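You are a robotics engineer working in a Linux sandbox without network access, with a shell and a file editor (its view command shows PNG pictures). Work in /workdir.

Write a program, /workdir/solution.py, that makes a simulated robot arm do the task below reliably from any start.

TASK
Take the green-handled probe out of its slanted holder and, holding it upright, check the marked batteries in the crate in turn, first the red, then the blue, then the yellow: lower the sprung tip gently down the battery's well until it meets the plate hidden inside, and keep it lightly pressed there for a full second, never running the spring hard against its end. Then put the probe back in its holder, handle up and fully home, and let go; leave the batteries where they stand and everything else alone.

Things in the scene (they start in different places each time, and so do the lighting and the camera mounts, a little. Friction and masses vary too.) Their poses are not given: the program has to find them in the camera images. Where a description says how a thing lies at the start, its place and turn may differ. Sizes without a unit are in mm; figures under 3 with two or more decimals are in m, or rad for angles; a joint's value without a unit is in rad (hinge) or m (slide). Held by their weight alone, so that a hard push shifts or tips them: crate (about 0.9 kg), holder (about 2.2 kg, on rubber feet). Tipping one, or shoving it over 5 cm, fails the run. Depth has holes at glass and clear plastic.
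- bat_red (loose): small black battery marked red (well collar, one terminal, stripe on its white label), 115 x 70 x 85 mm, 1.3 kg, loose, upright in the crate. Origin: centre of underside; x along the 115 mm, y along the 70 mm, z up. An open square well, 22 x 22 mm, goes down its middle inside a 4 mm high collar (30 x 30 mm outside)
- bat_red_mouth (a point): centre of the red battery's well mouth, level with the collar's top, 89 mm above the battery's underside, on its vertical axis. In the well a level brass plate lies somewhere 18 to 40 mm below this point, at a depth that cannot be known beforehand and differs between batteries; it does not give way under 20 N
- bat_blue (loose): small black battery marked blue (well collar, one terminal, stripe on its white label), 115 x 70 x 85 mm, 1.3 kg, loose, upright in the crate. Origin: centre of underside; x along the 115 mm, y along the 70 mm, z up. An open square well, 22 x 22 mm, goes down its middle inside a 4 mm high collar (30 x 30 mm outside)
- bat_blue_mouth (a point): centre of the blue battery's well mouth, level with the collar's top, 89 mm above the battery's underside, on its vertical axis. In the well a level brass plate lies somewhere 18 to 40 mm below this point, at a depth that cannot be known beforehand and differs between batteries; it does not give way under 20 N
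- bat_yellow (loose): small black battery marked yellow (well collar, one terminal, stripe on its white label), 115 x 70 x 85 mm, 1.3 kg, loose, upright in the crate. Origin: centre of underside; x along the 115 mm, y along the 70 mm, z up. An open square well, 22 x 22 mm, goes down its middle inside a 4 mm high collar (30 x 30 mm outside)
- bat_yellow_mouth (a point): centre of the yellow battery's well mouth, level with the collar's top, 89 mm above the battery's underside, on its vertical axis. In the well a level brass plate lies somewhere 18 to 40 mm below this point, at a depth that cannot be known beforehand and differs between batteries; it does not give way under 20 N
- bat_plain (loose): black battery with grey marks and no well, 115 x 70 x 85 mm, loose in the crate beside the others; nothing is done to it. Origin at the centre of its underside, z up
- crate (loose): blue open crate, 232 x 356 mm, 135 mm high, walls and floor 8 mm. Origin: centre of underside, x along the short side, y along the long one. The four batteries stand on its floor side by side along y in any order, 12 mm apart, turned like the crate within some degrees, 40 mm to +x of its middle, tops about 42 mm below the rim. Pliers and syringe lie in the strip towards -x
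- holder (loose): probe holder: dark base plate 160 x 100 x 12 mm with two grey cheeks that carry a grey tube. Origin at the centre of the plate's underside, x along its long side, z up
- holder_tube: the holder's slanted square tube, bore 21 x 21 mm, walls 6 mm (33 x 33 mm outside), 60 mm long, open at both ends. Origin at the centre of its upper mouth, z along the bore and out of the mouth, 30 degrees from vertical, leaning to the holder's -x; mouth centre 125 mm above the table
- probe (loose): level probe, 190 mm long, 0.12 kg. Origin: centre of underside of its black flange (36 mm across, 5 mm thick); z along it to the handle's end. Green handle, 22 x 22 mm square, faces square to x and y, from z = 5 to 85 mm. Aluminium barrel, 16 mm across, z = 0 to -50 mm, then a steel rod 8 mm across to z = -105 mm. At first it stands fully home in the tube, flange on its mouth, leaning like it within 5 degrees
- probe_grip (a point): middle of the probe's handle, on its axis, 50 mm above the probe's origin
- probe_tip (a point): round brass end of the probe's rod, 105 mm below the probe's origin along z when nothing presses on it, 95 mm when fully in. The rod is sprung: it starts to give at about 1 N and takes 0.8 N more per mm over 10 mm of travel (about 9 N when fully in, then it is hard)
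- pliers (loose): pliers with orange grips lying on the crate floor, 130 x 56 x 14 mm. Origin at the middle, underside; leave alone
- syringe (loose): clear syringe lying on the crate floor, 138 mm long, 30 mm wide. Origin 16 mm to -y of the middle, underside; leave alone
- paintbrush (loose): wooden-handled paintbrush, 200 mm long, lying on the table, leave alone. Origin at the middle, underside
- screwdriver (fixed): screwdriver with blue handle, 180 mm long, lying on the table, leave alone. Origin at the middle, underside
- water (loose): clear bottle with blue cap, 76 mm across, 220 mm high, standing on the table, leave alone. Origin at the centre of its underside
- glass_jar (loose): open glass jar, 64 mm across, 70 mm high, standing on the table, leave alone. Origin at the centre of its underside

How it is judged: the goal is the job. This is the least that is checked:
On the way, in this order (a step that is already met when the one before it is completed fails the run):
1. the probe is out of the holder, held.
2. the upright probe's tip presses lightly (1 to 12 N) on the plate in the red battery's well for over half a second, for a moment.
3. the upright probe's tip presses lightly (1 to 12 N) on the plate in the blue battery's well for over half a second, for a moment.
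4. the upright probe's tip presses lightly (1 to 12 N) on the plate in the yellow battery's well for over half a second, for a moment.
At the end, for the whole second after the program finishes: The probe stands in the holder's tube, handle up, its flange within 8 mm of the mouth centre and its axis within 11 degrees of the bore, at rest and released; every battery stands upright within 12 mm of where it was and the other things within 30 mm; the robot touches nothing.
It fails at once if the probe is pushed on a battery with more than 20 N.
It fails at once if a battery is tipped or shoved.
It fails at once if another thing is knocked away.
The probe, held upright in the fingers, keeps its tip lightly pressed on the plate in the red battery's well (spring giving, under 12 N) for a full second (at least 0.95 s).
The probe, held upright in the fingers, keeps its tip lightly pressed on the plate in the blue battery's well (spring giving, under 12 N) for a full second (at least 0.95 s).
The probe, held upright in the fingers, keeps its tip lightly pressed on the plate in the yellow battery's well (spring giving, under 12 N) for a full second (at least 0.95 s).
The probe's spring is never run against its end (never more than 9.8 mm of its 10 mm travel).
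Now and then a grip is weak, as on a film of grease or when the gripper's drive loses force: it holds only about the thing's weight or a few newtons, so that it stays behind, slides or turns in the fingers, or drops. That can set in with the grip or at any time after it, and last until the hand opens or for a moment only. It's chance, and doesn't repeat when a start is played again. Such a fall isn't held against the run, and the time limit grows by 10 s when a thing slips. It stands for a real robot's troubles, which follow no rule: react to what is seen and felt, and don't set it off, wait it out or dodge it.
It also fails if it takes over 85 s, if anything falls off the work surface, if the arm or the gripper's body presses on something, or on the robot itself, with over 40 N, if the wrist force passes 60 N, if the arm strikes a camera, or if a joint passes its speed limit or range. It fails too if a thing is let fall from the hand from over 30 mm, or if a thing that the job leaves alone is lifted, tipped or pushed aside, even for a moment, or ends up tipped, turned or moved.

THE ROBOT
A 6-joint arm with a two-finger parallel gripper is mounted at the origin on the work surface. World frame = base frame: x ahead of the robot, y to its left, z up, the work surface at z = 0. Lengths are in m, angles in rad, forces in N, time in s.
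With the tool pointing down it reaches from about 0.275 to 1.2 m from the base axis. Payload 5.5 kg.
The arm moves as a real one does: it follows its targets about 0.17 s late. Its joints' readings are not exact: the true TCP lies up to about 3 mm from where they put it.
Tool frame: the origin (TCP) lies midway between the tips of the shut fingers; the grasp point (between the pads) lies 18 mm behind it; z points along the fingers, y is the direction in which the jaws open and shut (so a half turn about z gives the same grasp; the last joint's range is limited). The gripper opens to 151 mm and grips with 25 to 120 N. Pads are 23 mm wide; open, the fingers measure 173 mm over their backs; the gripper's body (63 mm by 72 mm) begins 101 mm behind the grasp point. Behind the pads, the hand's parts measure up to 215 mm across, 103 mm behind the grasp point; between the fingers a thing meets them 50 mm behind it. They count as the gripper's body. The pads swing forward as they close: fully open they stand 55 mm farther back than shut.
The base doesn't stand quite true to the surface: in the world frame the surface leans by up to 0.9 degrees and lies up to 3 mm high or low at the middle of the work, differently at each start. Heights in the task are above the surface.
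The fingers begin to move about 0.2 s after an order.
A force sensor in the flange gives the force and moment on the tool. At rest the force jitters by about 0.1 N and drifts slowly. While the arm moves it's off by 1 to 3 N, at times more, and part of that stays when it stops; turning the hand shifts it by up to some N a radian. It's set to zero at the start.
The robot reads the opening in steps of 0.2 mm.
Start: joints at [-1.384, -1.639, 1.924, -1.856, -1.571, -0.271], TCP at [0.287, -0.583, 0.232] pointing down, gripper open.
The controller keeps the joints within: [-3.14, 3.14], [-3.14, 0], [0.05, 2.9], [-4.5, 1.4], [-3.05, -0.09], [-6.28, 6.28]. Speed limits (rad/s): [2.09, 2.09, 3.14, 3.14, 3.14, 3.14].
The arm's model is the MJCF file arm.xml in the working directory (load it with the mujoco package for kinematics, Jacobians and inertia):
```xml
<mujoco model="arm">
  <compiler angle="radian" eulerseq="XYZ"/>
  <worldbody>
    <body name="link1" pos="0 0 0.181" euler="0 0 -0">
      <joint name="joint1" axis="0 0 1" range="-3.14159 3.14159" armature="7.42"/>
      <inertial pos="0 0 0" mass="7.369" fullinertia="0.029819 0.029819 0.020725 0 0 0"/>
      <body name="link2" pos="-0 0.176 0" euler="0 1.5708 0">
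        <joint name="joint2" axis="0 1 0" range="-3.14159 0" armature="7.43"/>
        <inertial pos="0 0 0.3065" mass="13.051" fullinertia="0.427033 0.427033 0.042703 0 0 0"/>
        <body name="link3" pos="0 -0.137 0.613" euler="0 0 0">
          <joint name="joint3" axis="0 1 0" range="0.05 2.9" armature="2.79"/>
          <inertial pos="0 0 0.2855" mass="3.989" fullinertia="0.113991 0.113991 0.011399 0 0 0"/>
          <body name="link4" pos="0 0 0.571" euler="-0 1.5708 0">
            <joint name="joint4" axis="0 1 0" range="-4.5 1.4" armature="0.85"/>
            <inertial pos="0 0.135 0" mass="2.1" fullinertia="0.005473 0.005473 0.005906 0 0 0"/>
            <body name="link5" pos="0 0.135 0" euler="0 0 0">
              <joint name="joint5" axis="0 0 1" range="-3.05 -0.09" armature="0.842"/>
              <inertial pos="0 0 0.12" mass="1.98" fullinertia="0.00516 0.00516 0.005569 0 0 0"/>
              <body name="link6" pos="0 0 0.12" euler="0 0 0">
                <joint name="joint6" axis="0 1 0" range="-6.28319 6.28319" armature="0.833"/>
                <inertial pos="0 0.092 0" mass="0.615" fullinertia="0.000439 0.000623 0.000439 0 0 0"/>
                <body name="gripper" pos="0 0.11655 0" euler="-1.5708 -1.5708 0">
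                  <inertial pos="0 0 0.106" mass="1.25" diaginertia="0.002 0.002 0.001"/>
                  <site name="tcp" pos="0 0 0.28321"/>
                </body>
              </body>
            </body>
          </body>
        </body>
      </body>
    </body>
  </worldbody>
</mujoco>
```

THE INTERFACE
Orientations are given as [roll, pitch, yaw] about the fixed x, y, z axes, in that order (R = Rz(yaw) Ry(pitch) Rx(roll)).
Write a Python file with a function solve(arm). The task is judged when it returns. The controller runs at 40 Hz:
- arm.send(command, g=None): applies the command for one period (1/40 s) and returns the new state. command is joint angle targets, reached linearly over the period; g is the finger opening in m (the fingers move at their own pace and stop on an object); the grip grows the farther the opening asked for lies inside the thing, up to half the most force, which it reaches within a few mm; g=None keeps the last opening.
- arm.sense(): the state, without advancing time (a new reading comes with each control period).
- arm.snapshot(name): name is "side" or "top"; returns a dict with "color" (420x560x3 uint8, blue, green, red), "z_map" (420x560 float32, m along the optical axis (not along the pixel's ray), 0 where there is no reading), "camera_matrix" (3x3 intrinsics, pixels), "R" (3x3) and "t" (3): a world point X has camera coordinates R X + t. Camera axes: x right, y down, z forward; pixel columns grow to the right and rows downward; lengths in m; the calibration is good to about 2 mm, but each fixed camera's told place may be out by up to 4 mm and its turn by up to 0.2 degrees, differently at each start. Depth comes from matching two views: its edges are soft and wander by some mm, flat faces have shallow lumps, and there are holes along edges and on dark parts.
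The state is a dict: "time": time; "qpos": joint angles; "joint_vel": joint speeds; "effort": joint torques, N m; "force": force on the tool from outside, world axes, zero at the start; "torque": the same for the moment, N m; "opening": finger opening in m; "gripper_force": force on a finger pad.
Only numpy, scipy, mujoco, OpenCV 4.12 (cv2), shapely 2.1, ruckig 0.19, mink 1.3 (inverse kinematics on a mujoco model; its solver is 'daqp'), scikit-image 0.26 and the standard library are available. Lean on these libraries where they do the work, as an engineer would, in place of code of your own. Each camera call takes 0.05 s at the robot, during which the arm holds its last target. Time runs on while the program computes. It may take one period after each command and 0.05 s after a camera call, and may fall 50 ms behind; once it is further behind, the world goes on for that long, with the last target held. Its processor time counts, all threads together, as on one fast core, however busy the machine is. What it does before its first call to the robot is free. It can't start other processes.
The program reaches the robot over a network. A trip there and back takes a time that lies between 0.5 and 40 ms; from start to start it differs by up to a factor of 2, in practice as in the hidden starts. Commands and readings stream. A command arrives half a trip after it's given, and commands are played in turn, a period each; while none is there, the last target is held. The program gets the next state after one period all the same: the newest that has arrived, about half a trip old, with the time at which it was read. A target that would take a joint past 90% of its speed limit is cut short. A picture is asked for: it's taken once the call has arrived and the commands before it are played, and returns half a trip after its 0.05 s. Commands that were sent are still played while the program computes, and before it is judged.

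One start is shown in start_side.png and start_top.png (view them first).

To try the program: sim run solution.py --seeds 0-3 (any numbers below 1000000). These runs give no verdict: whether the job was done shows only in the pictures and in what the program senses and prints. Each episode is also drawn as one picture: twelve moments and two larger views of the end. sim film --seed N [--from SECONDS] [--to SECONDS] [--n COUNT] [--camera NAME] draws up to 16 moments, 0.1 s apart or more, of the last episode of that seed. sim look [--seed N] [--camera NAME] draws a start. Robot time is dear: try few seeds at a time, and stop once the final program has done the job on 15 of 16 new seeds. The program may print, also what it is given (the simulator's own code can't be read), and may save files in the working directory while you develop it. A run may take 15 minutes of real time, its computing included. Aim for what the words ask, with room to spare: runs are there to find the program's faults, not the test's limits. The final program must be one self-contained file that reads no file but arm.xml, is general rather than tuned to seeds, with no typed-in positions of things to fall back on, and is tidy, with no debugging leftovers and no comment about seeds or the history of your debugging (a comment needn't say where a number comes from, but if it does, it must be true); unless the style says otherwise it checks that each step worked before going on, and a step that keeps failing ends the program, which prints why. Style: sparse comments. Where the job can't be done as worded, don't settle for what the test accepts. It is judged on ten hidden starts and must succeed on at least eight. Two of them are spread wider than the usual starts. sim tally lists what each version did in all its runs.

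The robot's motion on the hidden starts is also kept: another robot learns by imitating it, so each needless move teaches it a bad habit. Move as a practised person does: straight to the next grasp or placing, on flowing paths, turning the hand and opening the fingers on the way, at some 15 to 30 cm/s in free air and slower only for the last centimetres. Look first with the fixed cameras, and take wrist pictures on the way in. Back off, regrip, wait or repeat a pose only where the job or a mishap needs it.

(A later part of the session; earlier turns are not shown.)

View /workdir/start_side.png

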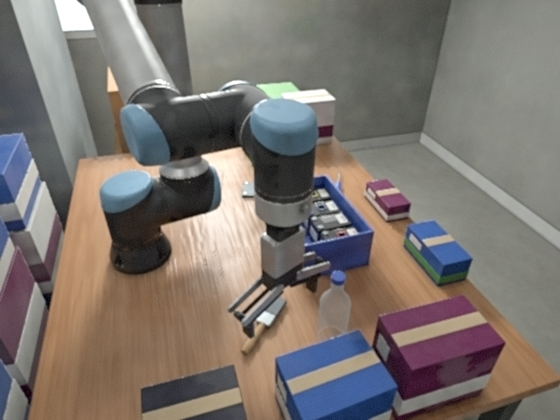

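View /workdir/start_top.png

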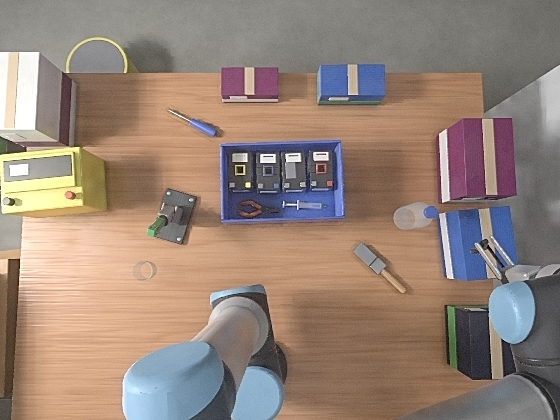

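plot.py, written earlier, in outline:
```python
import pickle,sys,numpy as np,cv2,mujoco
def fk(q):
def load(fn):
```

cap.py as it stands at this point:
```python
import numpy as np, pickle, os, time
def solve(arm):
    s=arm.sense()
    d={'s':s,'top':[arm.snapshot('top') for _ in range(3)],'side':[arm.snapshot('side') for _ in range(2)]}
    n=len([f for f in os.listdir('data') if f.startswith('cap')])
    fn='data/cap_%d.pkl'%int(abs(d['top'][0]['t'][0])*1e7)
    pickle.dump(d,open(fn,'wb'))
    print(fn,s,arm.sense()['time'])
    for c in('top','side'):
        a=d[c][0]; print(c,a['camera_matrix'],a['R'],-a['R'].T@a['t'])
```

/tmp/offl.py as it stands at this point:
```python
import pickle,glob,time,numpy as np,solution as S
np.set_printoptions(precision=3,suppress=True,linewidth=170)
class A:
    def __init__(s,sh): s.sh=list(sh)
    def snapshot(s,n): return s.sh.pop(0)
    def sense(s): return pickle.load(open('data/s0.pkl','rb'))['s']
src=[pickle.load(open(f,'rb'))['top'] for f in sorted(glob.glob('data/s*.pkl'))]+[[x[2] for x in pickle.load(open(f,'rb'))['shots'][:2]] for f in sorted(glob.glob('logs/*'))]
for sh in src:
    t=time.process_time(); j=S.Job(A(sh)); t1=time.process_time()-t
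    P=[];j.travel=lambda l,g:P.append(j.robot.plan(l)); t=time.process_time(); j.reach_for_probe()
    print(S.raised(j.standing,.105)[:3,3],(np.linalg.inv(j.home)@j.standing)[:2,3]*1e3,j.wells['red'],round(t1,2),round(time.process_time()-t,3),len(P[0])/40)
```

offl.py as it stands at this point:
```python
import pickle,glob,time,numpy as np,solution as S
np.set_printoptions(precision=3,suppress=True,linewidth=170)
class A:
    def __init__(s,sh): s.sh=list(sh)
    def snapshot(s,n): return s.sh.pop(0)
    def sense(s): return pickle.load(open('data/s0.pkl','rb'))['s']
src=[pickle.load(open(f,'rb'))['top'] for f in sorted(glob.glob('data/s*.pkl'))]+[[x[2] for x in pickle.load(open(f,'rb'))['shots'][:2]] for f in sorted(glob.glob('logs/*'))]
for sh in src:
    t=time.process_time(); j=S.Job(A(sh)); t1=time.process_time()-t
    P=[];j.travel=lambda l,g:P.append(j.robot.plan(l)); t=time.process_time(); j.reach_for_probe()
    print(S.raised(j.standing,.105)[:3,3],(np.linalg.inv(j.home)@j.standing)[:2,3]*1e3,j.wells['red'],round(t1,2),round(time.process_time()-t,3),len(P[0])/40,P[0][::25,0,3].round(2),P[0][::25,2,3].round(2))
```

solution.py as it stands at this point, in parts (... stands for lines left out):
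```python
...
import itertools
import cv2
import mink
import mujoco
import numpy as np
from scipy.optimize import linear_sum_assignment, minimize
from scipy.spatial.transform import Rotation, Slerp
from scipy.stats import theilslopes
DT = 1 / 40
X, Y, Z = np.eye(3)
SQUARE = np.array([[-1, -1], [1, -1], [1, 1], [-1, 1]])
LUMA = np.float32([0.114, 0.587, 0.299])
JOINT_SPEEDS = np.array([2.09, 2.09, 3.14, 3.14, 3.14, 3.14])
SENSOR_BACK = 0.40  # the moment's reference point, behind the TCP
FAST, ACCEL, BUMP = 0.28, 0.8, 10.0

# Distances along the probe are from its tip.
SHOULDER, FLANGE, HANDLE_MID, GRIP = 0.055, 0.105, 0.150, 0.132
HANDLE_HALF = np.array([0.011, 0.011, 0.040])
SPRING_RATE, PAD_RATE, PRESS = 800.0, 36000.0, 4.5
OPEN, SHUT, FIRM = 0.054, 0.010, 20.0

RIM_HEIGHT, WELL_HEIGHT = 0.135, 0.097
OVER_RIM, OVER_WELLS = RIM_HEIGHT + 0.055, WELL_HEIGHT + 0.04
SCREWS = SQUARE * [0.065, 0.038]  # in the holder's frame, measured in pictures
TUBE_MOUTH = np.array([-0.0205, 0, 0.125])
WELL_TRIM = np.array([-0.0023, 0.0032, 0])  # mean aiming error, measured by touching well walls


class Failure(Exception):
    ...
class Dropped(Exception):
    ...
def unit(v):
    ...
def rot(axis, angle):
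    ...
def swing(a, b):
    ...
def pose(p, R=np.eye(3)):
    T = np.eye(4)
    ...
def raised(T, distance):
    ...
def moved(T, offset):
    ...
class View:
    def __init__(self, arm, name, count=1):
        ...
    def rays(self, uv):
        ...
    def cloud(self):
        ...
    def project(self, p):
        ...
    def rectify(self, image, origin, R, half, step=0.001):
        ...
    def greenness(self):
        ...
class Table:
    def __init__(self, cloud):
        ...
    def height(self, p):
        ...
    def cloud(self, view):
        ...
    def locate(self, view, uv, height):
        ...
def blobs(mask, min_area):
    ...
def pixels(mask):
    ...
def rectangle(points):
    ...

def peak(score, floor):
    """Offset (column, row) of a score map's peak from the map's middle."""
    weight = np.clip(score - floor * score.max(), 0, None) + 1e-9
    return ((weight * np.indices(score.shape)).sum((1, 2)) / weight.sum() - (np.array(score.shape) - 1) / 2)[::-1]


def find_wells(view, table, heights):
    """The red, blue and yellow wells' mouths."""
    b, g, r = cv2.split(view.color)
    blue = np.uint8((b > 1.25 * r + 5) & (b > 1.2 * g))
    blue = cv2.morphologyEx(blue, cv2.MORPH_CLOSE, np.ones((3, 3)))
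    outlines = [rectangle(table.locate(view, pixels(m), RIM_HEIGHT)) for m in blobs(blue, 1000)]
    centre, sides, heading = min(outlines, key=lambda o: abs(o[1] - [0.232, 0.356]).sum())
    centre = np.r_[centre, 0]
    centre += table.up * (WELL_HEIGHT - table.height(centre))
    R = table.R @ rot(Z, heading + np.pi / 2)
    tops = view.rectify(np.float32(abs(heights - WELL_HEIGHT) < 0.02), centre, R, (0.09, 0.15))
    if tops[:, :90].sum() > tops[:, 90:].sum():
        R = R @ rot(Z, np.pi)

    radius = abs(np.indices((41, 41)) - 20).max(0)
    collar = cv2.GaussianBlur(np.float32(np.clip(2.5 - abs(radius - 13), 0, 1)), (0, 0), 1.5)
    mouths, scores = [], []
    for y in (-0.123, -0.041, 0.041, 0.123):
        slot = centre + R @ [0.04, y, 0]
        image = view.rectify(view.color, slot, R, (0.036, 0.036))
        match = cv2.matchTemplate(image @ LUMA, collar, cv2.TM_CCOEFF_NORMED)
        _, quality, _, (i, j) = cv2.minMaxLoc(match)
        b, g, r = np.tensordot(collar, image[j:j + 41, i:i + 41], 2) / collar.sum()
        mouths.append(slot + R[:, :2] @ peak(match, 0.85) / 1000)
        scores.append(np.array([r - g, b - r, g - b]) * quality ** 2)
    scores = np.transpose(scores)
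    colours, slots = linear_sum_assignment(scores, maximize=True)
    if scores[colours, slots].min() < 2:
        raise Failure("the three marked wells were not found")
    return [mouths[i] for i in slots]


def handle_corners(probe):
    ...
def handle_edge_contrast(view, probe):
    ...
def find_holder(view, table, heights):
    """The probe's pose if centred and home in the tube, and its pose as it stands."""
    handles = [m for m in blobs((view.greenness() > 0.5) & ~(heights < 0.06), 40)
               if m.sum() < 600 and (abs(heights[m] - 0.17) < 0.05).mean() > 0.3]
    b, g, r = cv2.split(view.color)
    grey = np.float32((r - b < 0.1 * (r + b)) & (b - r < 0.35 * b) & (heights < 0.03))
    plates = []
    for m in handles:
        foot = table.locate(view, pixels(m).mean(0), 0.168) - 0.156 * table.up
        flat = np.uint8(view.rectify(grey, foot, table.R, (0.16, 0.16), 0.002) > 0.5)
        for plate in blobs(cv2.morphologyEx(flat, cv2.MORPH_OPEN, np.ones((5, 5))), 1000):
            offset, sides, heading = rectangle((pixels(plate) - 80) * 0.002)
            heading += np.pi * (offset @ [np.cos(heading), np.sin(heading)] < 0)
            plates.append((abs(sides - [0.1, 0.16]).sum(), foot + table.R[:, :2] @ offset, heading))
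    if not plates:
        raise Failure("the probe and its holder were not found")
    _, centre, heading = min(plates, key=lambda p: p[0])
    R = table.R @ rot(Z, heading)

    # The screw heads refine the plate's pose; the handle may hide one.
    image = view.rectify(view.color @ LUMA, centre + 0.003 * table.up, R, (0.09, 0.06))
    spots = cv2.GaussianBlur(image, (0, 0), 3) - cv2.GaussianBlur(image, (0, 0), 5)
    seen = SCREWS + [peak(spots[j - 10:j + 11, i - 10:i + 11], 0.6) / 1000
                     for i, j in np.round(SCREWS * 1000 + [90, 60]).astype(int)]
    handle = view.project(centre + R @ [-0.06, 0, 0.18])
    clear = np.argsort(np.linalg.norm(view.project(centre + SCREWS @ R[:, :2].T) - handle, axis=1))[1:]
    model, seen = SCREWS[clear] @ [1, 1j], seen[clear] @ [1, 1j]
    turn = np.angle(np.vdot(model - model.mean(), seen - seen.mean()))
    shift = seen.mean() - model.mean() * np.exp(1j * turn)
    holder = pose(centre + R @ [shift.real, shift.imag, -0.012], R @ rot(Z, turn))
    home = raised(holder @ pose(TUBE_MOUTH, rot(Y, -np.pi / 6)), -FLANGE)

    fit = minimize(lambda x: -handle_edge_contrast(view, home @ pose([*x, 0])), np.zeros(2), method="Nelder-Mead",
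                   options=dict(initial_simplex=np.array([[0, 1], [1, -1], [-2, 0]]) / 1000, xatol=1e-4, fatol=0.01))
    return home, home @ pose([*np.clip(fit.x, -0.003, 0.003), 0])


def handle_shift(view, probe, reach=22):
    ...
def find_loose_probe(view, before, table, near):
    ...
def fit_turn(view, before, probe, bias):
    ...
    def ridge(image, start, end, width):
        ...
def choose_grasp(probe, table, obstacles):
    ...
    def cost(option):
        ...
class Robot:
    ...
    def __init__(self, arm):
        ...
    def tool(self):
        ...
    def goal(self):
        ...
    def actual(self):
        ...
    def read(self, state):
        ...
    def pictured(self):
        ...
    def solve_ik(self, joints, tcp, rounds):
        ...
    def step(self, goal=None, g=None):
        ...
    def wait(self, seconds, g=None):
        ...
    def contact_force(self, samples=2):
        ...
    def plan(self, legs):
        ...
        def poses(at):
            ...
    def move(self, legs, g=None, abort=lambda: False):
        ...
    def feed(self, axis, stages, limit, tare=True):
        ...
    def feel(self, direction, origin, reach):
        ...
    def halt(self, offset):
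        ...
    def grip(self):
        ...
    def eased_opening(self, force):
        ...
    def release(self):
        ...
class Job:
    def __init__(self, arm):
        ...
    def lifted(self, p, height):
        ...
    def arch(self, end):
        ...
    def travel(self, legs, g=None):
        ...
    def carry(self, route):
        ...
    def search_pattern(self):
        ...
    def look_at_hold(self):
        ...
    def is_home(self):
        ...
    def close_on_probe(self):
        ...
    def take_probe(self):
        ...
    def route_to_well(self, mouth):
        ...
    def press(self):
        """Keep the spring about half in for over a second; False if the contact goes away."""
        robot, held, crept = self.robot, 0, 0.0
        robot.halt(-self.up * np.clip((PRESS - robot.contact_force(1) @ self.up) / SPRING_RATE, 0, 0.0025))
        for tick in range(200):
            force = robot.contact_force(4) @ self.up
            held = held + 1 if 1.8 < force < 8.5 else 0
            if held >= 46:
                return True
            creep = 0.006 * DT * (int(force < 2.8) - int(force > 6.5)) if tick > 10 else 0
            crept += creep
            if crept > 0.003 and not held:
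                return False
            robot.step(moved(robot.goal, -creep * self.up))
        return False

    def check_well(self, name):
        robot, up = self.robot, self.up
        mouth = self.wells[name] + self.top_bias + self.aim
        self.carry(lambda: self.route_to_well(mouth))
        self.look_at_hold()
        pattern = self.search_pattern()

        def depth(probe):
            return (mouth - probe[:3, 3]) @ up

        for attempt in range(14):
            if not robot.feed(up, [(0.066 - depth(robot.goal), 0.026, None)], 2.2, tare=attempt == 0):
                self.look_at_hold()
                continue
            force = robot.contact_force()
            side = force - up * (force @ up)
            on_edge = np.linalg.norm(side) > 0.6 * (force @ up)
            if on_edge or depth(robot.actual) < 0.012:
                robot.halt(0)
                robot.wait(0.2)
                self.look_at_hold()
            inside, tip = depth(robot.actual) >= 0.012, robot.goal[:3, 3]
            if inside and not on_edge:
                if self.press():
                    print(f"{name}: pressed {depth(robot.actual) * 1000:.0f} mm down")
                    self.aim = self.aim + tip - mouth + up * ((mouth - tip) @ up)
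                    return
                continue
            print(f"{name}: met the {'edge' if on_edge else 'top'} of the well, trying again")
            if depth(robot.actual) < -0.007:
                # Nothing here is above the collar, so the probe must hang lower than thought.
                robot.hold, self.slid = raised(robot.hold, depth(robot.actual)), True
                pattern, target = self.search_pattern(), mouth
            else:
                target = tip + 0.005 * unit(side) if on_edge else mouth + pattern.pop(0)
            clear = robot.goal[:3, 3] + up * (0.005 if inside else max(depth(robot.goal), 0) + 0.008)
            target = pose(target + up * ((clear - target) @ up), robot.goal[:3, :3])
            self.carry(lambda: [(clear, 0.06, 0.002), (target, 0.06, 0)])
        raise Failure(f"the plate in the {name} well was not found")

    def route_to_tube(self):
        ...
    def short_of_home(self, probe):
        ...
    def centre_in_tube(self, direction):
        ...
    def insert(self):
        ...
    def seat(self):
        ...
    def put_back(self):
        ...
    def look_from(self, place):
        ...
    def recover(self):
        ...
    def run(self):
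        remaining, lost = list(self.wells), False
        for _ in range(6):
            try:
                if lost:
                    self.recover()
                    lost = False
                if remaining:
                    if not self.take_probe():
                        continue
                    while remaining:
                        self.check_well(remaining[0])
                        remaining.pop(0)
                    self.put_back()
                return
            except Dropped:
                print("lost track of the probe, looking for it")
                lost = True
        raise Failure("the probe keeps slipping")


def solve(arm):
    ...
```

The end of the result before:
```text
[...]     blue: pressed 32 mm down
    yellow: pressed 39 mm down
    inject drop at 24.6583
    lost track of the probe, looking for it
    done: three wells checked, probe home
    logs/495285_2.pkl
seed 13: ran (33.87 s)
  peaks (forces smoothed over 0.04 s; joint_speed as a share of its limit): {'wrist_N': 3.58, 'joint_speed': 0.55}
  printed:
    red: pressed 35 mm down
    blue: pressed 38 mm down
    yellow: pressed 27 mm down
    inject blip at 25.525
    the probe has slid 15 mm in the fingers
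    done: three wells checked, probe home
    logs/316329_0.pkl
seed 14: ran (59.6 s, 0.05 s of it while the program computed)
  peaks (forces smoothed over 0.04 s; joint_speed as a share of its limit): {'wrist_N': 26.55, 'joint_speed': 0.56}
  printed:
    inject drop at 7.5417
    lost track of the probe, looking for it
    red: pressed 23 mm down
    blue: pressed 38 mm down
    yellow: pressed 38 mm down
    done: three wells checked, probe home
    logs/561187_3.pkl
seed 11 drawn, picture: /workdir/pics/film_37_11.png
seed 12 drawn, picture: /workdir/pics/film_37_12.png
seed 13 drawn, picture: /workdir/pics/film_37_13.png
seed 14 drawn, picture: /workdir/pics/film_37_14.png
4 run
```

```bash
cd /workdir; cat > stat.py <<'E'
from plot import *
for fn in sys.argv[1:]:
    L=load(fn);T=L['T'];F=L['force'];o=[];M=L['marks']+[('end',T[-1])]
    for k,(n,t) in enumerate(M[:-1]):
        i,j=np.searchsorted(T,[t,M[k+1][1]])
        if n=='press':
            b=np.median(F[i-25:i-10,2]);f=F[i-8:j+14,2]-b;on=f>1.3
            o.append('P[max %.1f min %.1f %.2fs]'%(f.max(),(F[i+2:j,2]-b).min(),on.sum()/40))
        elif j>i+2:
            d=np.linalg.norm(F[i:j]-np.median(F[i:j],0),axis=1)
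            if d.max()>7:o.append('%s %.0fN@%.1f'%(n,d.max(),T[i+d.argmax()]))
    g=L['gripper_force'];k=[x for n,x in M if n=='check_well'];e=[x for n,x in M if n=='insert']
    gm=g[(T>k[0])&(T<e[-1])].min() if k and e else -1
    print(fn,*o,'gmin %.0f'%gm,'T %.1f'%T[-1])
E
mv stat.py st.py; python st.py logs/*; mv logs/* old/
cat > miss.txt <<'E'
_init=Job.__init__
def _i(self,arm):
    _init(self,arm); key=int(abs(_W.shots[0][2]['t'][0])*1e7)
    self.aim=self.aim+np.array({221791:[0,.009,0],495285:[.015,0,0],316329:[0,0,0],561187:[-.006,-.015,0]}[key])
Job.__init__=_i
E
(cat solution.py harness.txt drop.txt miss.txt; echo "PLAN={316329:('weak','check_well',3.,30),0:('weak','none',0,0)}") | sed "s/'weak':.02197/'weak':.02192/" > dev.py; sim run dev.py --seeds 11-14;  python st.py logs/*
```

```text
logs/221791_1.pkl grip 7N@12.8 P[max 4.1 min 2.7 1.43s] P[max 4.9 min 3.4 1.52s] P[max 4.4 min 3.1 1.50s] gmin 60 T 37.7
logs/316329_0.pkl P[max 4.8 min 3.0 1.48s] P[max 4.4 min 3.2 1.45s] P[max 4.1 min 2.9 1.48s] gmin 0 T 32.5
logs/495285_2.pkl grip 7N@6.1 P[max 4.7 min 3.7 1.50s] P[max 4.3 min 3.3 1.48s] P[max 4.4 min 3.3 1.48s] insert 22N@45.0 gmin 0 T 45.9
logs/561187_3.pkl grip 28N@15.7 insert 13N@28.3 grip 21N@33.0 P[max 5.2 min 4.2 1.48s] P[max 4.2 min 2.7 1.48s] P[max 4.2 min 3.1 1.45s] gmin 0 T 58.2
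seed 11: ran (32.47 s)
  peaks (forces smoothed over 0.04 s; joint_speed as a share of its limit): {'wrist_N': 3.75, 'joint_speed': 0.55}
  printed:
    red: pressed 39 mm down
    blue: pressed 33 mm down
    yellow: pressed 27 mm down
    done: three wells checked, probe home
    logs/221791_1.pkl
seed 12: ran (37.41 s)
  peaks (forces smoothed over 0.04 s; joint_speed as a share of its limit): {'wrist_N': 6.87, 'joint_speed': 0.55}
  printed:
    red: met the top of the well, trying again
    red: met the top of the well, trying again
    red: met the top of the well, trying again
    red: pressed 42 mm down
    blue: pressed 32 mm down
    yellow: pressed 39 mm down
    done: three wells checked, probe home
    logs/495285_2.pkl
seed 13: ran (32.17 s)
  peaks (forces smoothed over 0.04 s; joint_speed as a share of its limit): {'wrist_N': 3.58, 'joint_speed': 0.55}
  printed:
    inject weak at 10.6667
    red: pressed 35 mm down
    blue: pressed 38 mm down
    yellow: pressed 27 mm down
    done: three wells checked, probe home
    logs/316329_0.pkl
seed 14: ran (36.44 s)
  peaks (forces smoothed over 0.04 s; joint_speed as a share of its limit): {'wrist_N': 3.91, 'joint_speed': 0.55}
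  printed:
    red: met the top of the well, trying again
    red: met the top of the well, trying again
    red: pressed 25 mm down
    blue: pressed 41 mm down
    yellow: pressed 43 mm down
    done: three wells checked, probe home
    logs/561187_3.pkl
seed 11 drawn, picture: /workdir/pics/film_41_11.png
seed 12 drawn, picture: /workdir/pics/film_41_12.png
seed 13 drawn, picture: /workdir/pics/film_41_13.png
seed 14 drawn, picture: /workdir/pics/film_41_14.png
4 run
logs/221791_1.pkl P[max 4.4 min 3.1 1.50s] P[max 4.9 min 3.7 1.52s] P[max 4.2 min 3.1 1.45s] gmin 60 T 31.1
logs/316329_0.pkl P[max 4.9 min 3.2 1.45s] P[max 4.5 min 3.3 1.48s] P[max 4.0 min 2.9 1.45s] gmin 2 T 30.8
logs/495285_2.pkl grip 7N@6.1 P[max 4.7 min 3.6 1.50s] P[max 5.0 min 3.6 1.48s] P[max 4.8 min 3.6 1.48s] gmin 60 T 36.0
logs/561187_3.pkl P[max 3.5 min 2.3 1.43s] P[max 3.8 min 1.8 1.45s] P[max 4.3 min 3.4 1.48s] gmin 25 T 35.0
```

```bash
cd /workdir; python plot.py logs/561187_3.pkl
```

View /workdir/a.png

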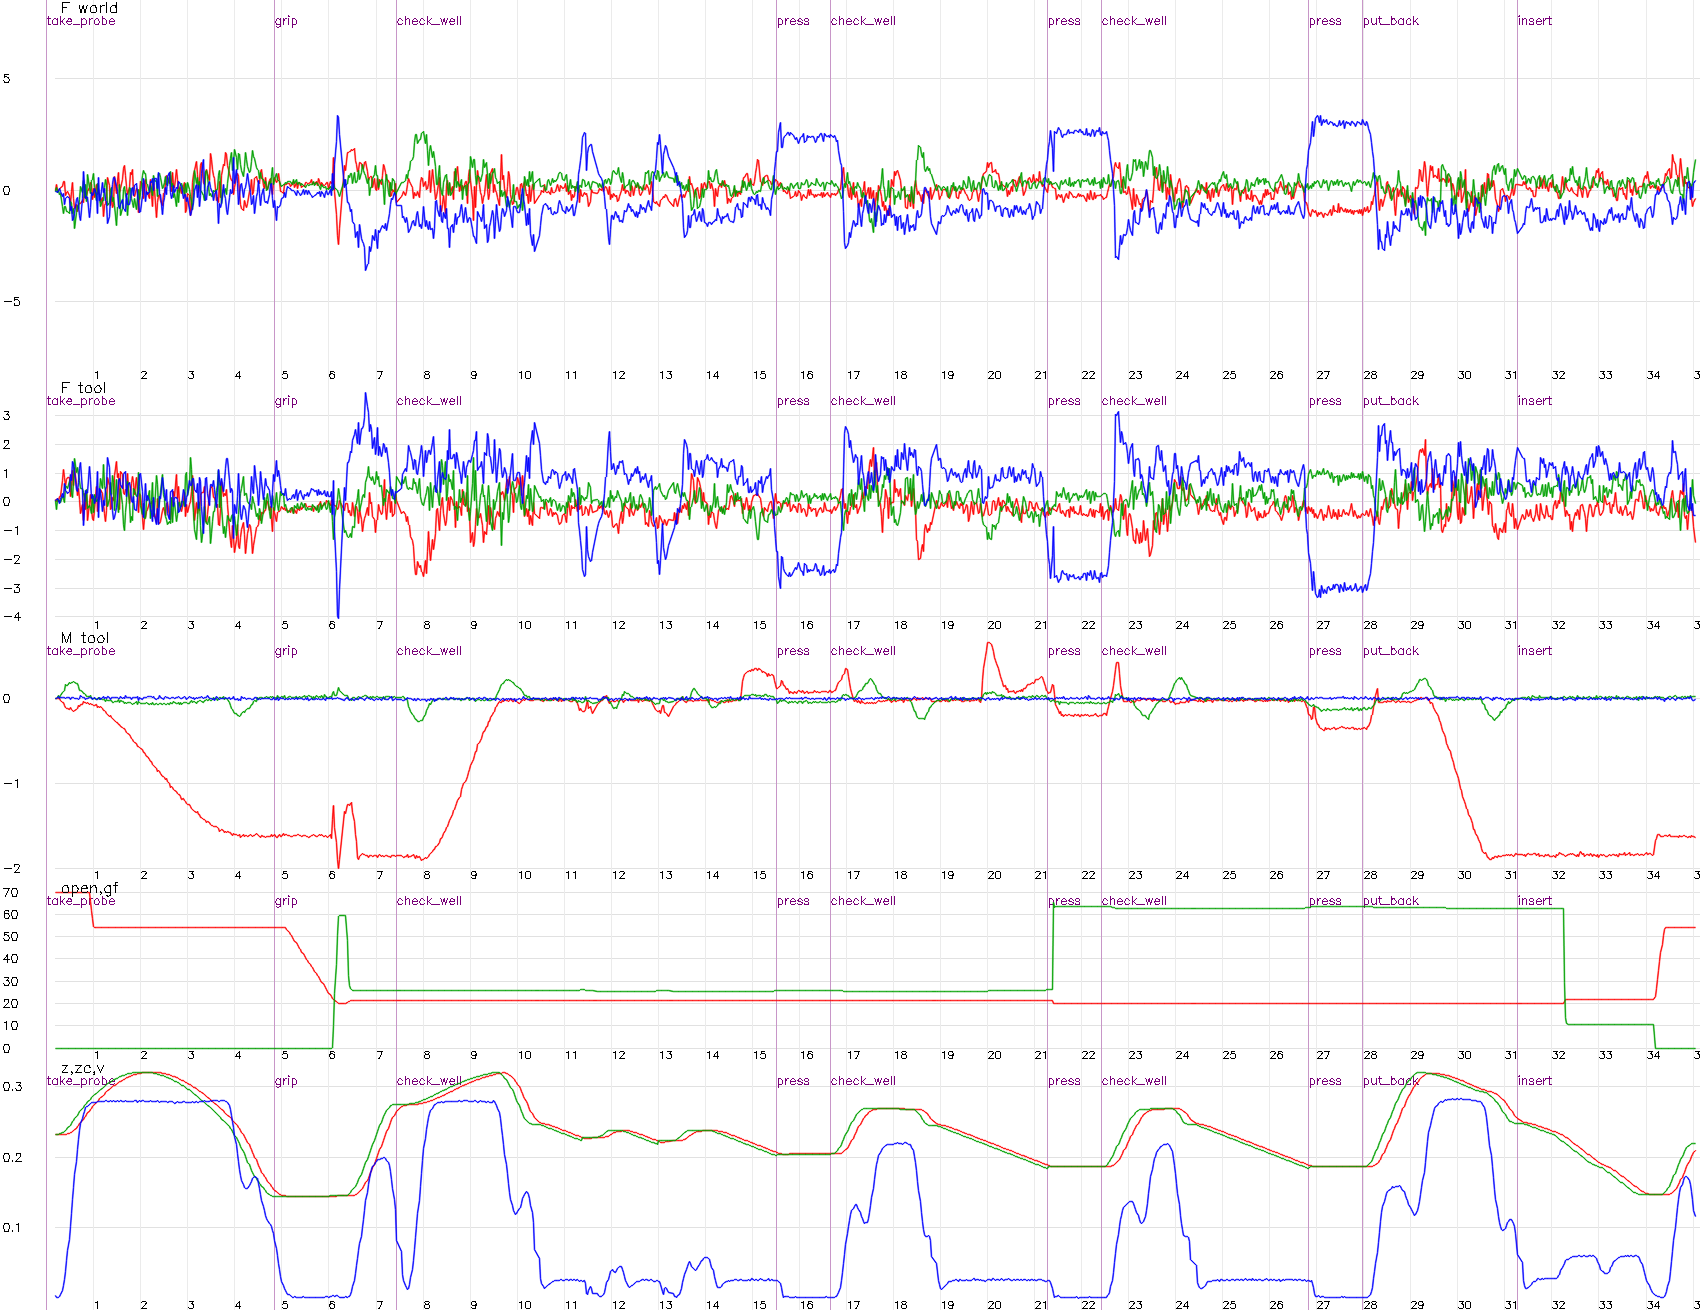

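```bash
cd /workdir; cp solution.py prev.py; python - <<'E'
s=open('solution.py').read()
a=s.index("def find_wells"); b=s.index("    radius = abs(np.indices((41, 41))")
s=s[:a]+'''def find_battery_row(view, table, heights):
    """Middle of the four batteries at the height of their collars, and the crate's axes."""
    b, g, r = cv2.split(view.color)
    blue = (b > 1.25 * r + 5) & (b > 1.2 * g)
    tops = cv2.morphologyEx(np.uint8(~blue & ~(abs(heights - BATTERY_HEIGHT) > 0.02)), cv2.MORPH_OPEN, np.ones((5, 5)))
    middle, step = table.origin + BATTERY_HEIGHT * table.up, 0.006
    plan = view.rectify(np.float32(tops) - blue, middle, table.R, (0.6, 0.72), step)
    grid = (np.dstack(np.indices((77, 77))[::-1]) - 38) * step
    fits = []
    for heading in np.radians(np.arange(0, 360, 6)):
        x, y = np.moveaxis(grid @ rot(Z, heading)[:2, :2], 2, 0)
        row, crate = (abs(x) < 0.0575) & (abs(y) < 0.158), (abs(x + 0.04) < 0.116) & (abs(y) < 0.178)
        match = cv2.matchTemplate(plan, np.float32(2 * row - crate), cv2.TM_CCORR)
        _, score, _, place = cv2.minMaxLoc(match)
        fits.append((score, heading, (place - (np.array(match.shape[::-1]) - 1) / 2) * step))
    _, heading, offset = max(fits, key=lambda f: f[0])
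    centre, R = middle + table.R[:, :2] @ offset, table.R @ rot(Z, heading)
    local = (table.locate(view, pixels(tops), BATTERY_HEIGHT) - centre) @ R
    local = local[(abs(local[:, :2]) < [0.072, 0.17]).all(1)]
    if len(local) < 1500:
        raise Failure("the crate was not found")
    offset, _, heading = rectangle(local)
    return centre + R @ [*offset, WELL_HEIGHT - BATTERY_HEIGHT], R @ rot(Z, heading % np.pi - np.pi / 2)


def find_wells(view, table, heights):
    """The red, blue and yellow wells' mouths."""
    centre, R = find_battery_row(view, table, heights)
'''+s[b:]
s=s.replace("slot = centre + R @ [0.04, y, 0]","slot = centre + y * R[:, 1]")
s=s.replace("RIM_HEIGHT, WELL_HEIGHT = 0.135, 0.097","RIM_HEIGHT, BATTERY_HEIGHT, WELL_HEIGHT = 0.135, 0.093, 0.097")
s=s.replace("    grey = np.float32((r - b < 0.1 * (r + b)) & (b - r < 0.35 * b) & (heights < 0.03))","""    warmth = (r - b) / (r + b + 1)
    grey = np.float32((warmth < 0.45 * np.median(warmth[abs(heights) < 0.01])) & (warmth > -0.2) & (heights < 0.03))""")
a=s.index("    handle = view.project(centre + R @ [-0.06"); b=s.index("    holder = pose(centre + R @ [shift.real")
s=s[:a]+'''    fits = []
    for three in map(list, itertools.combinations(range(4), 3)):
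        model, found = SCREWS[three] @ [1, 1j], seen[three] @ [1, 1j]
        turn = np.angle(np.vdot(model - model.mean(), found - found.mean()))
        error = found - model * np.exp(1j * turn)
        fits.append((error.std(), turn, error.mean()))
    _, turn, shift = min(fits, key=lambda f: f[0])
'''+s[b:]
s=s.replace("refine the plate's pose; the handle may hide one.","refine the plate's pose; one may be hidden.")
s=s.replace("OPEN, SHUT, FIRM = 0.054, 0.010, 20.0","OPEN, SHUT, FIRM = 0.054, 0.010, 40.0").replace("36000.0, 4.5","36000.0, 5.0").replace("/ SPRING_RATE, 0, 0.0025)","/ SPRING_RATE, 0, 0.003)")
open('solution.py','w').write(s)
E
cat > cap.py <<'E'
import pickle
def solve(arm):
    d={'top':[arm.snapshot('top') for _ in range(2)]}
    pickle.dump(d,open('data/s_%d.pkl'%int(abs(d['top'][0]['t'][0])*1e7),'wb'))
E
sim run cap.py --seeds 100-123 | tail -1; mv logs/* old/
cat > offl.py <<'E'
import pickle,glob,time,cv2,numpy as np,solution as S,prev as P
np.set_printoptions(precision=1,suppress=True,linewidth=170)
st=pickle.load(open('data/s0.pkl','rb'))['s']
class A:
    def __init__(s,sh): s.sh=list(sh)
    def snapshot(s,n): return s.sh.pop(0)
    def sense(s): return st
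src=[pickle.load(open(f,'rb'))['top'] for f in sorted(glob.glob('data/s*.pkl'))]+[[x[2] for x in pickle.load(open(f,'rb'))['shots'][:2]] for f in sorted(glob.glob('old/*'))]
src=list({round(s[0]['t'][0],7):s for s in src}.values());ims=[]
for k,sh in enumerate(src):
    t=time.process_time(); j=S.Job(A(sh)); t1=time.process_time()-t; o=P.Job(A(sh))
    v=j.first_view;c,R=S.find_battery_row(v,j.table,j.table.height(j.table.cloud(v)))
    W=(np.array(list(j.wells.values()))-c)@R;W[:,1]=(W[:,1]%.082)-.041
    yaw=lambda j:np.degrees(np.arctan2(j.home[1,0],j.home[0,0]))
    print(k,S.raised(j.standing,.105)[:2,3]*100,'yaw %.0f d%.1f'%(yaw(j),yaw(j)-yaw(o)),(np.linalg.inv(j.home)@j.standing)[:2,3]*1e3,'dh',(j.standing-o.standing)[:2,3]*1e3,'row',c[:2]*100,'%.0f'%np.degrees(np.arctan2(R[1,0],R[0,0])),'slot err %.0f'%(abs(W[:,:2]).max()*1e3),'dw %.1f'%max(np.linalg.norm(j.wells[n]-o.wells[n])*1e3 for n in j.wells),round(t1,2))
    u=v.project(S.raised(j.home,.09)[:3,3]).round();im=cv2.resize(cv2.getRectSubPix(v.color,(61,61),tuple(u)),(183,183),interpolation=cv2.INTER_CUBIC).clip(0,255).astype(np.uint8)
    cv2.polylines(im,[cv2.convexHull(((v.project(S.handle_corners(j.standing))-u+30.5)*3-.5).round().astype(np.int32))],True,(255,0,255))
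    w=np.vstack([cv2.resize(v.rectify(v.color,p,R,(.02,.02)),(61,61)) for p in j.wells.values()]).clip(0,255).astype(np.uint8)
    ims.append(np.hstack([im,w]))
ims+=[ims[0]*0]*(-len(ims)%7)
cv2.imwrite('b.png',np.vstack([np.hstack(ims[i:i+7]) for i in range(0,len(ims),7)]))
E
OMP_NUM_THREADS=1 python offl.py
```

View /workdir/b.png

```text
24 run
0 [41.8 32.1] yaw 9 d-0.2 [-2.2  0.5] dh [ 0.2 -0.3] row [ 57.2 -22.9] -12 slot err 7 dw 0.0 0.06
1 [34.6 30.5] yaw -4 d-0.0 [-3.   1.2] dh [ 0. -0.] row [ 67.3 -11.7] -10 slot err 5 dw 0.1 0.05
2 [52.4 20.2] yaw -18 d0.0 [-0.5  0.5] dh [-0.  0.] row [ 66.4 -22.9] -18 slot err 7 dw 0.1 0.05
3 [50.7 28.1] yaw -14 d-0.0 [-1.  -0.1] dh [0.2 0. ] row [50.1 -5. ] -4 slot err 2 dw 0.1 0.06
4 [44.7 33.6] yaw -13 d0.2 [-1.2  0.4] dh [-0.   0.2] row [59.3  0.1] 21 slot err 3 dw 0.1 0.06
5 [37.8 29.9] yaw -19 d0.0 [-3.   0.9] dh [-0.  0.] row [65.7 -5. ] -7 slot err 3 dw 0.1 0.06
6 [54.8 21.2] yaw -7 d0.0 [-1.1  0.4] dh [-0.1  0. ] row [ 57.  -12.4] -16 slot err 6 dw 0.1 0.06
7 [50.6 20.8] yaw 13 d0.1 [-1.4 -1. ] dh [-0.   0.2] row [ 53.4 -11.5] -24 slot err 7 dw 0.1 0.06
8 [49.5 25.6] yaw -20 d0.0 [-1.6  0.3] dh [ 0.1 -0.1] row [ 61.  -16.8] 2 slot err 6 dw 0.1 0.05
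9 [49.4 23.1] yaw -14 d-0.0 [-1.6  0.3] dh [0.3 0.5] row [ 48.7 -20.1] -9 slot err 4 dw 0.1 0.05
Traceback (most recent call last):
  File "/workdir/offl.py", line 11, in <module>
    t=time.process_time(); j=S.Job(A(sh)); t1=time.process_time()-t; o=P.Job(A(sh))
                                                                       ~~~~~^^^^^^^
  File "/workdir/prev.py", line 531, in __init__
    self.wells = dict(zip(("red", "blue", "yellow"), find_wells(view, self.table, heights)))
                                                     ~~~~~~~~~~^^^^^^^^^^^^^^^^^^^^^^^^^^^
  File "/workdir/prev.py", line 179, in find_wells
    raise Failure("the three marked wells were not found")
prev.Failure: the three marked wells were not found
```

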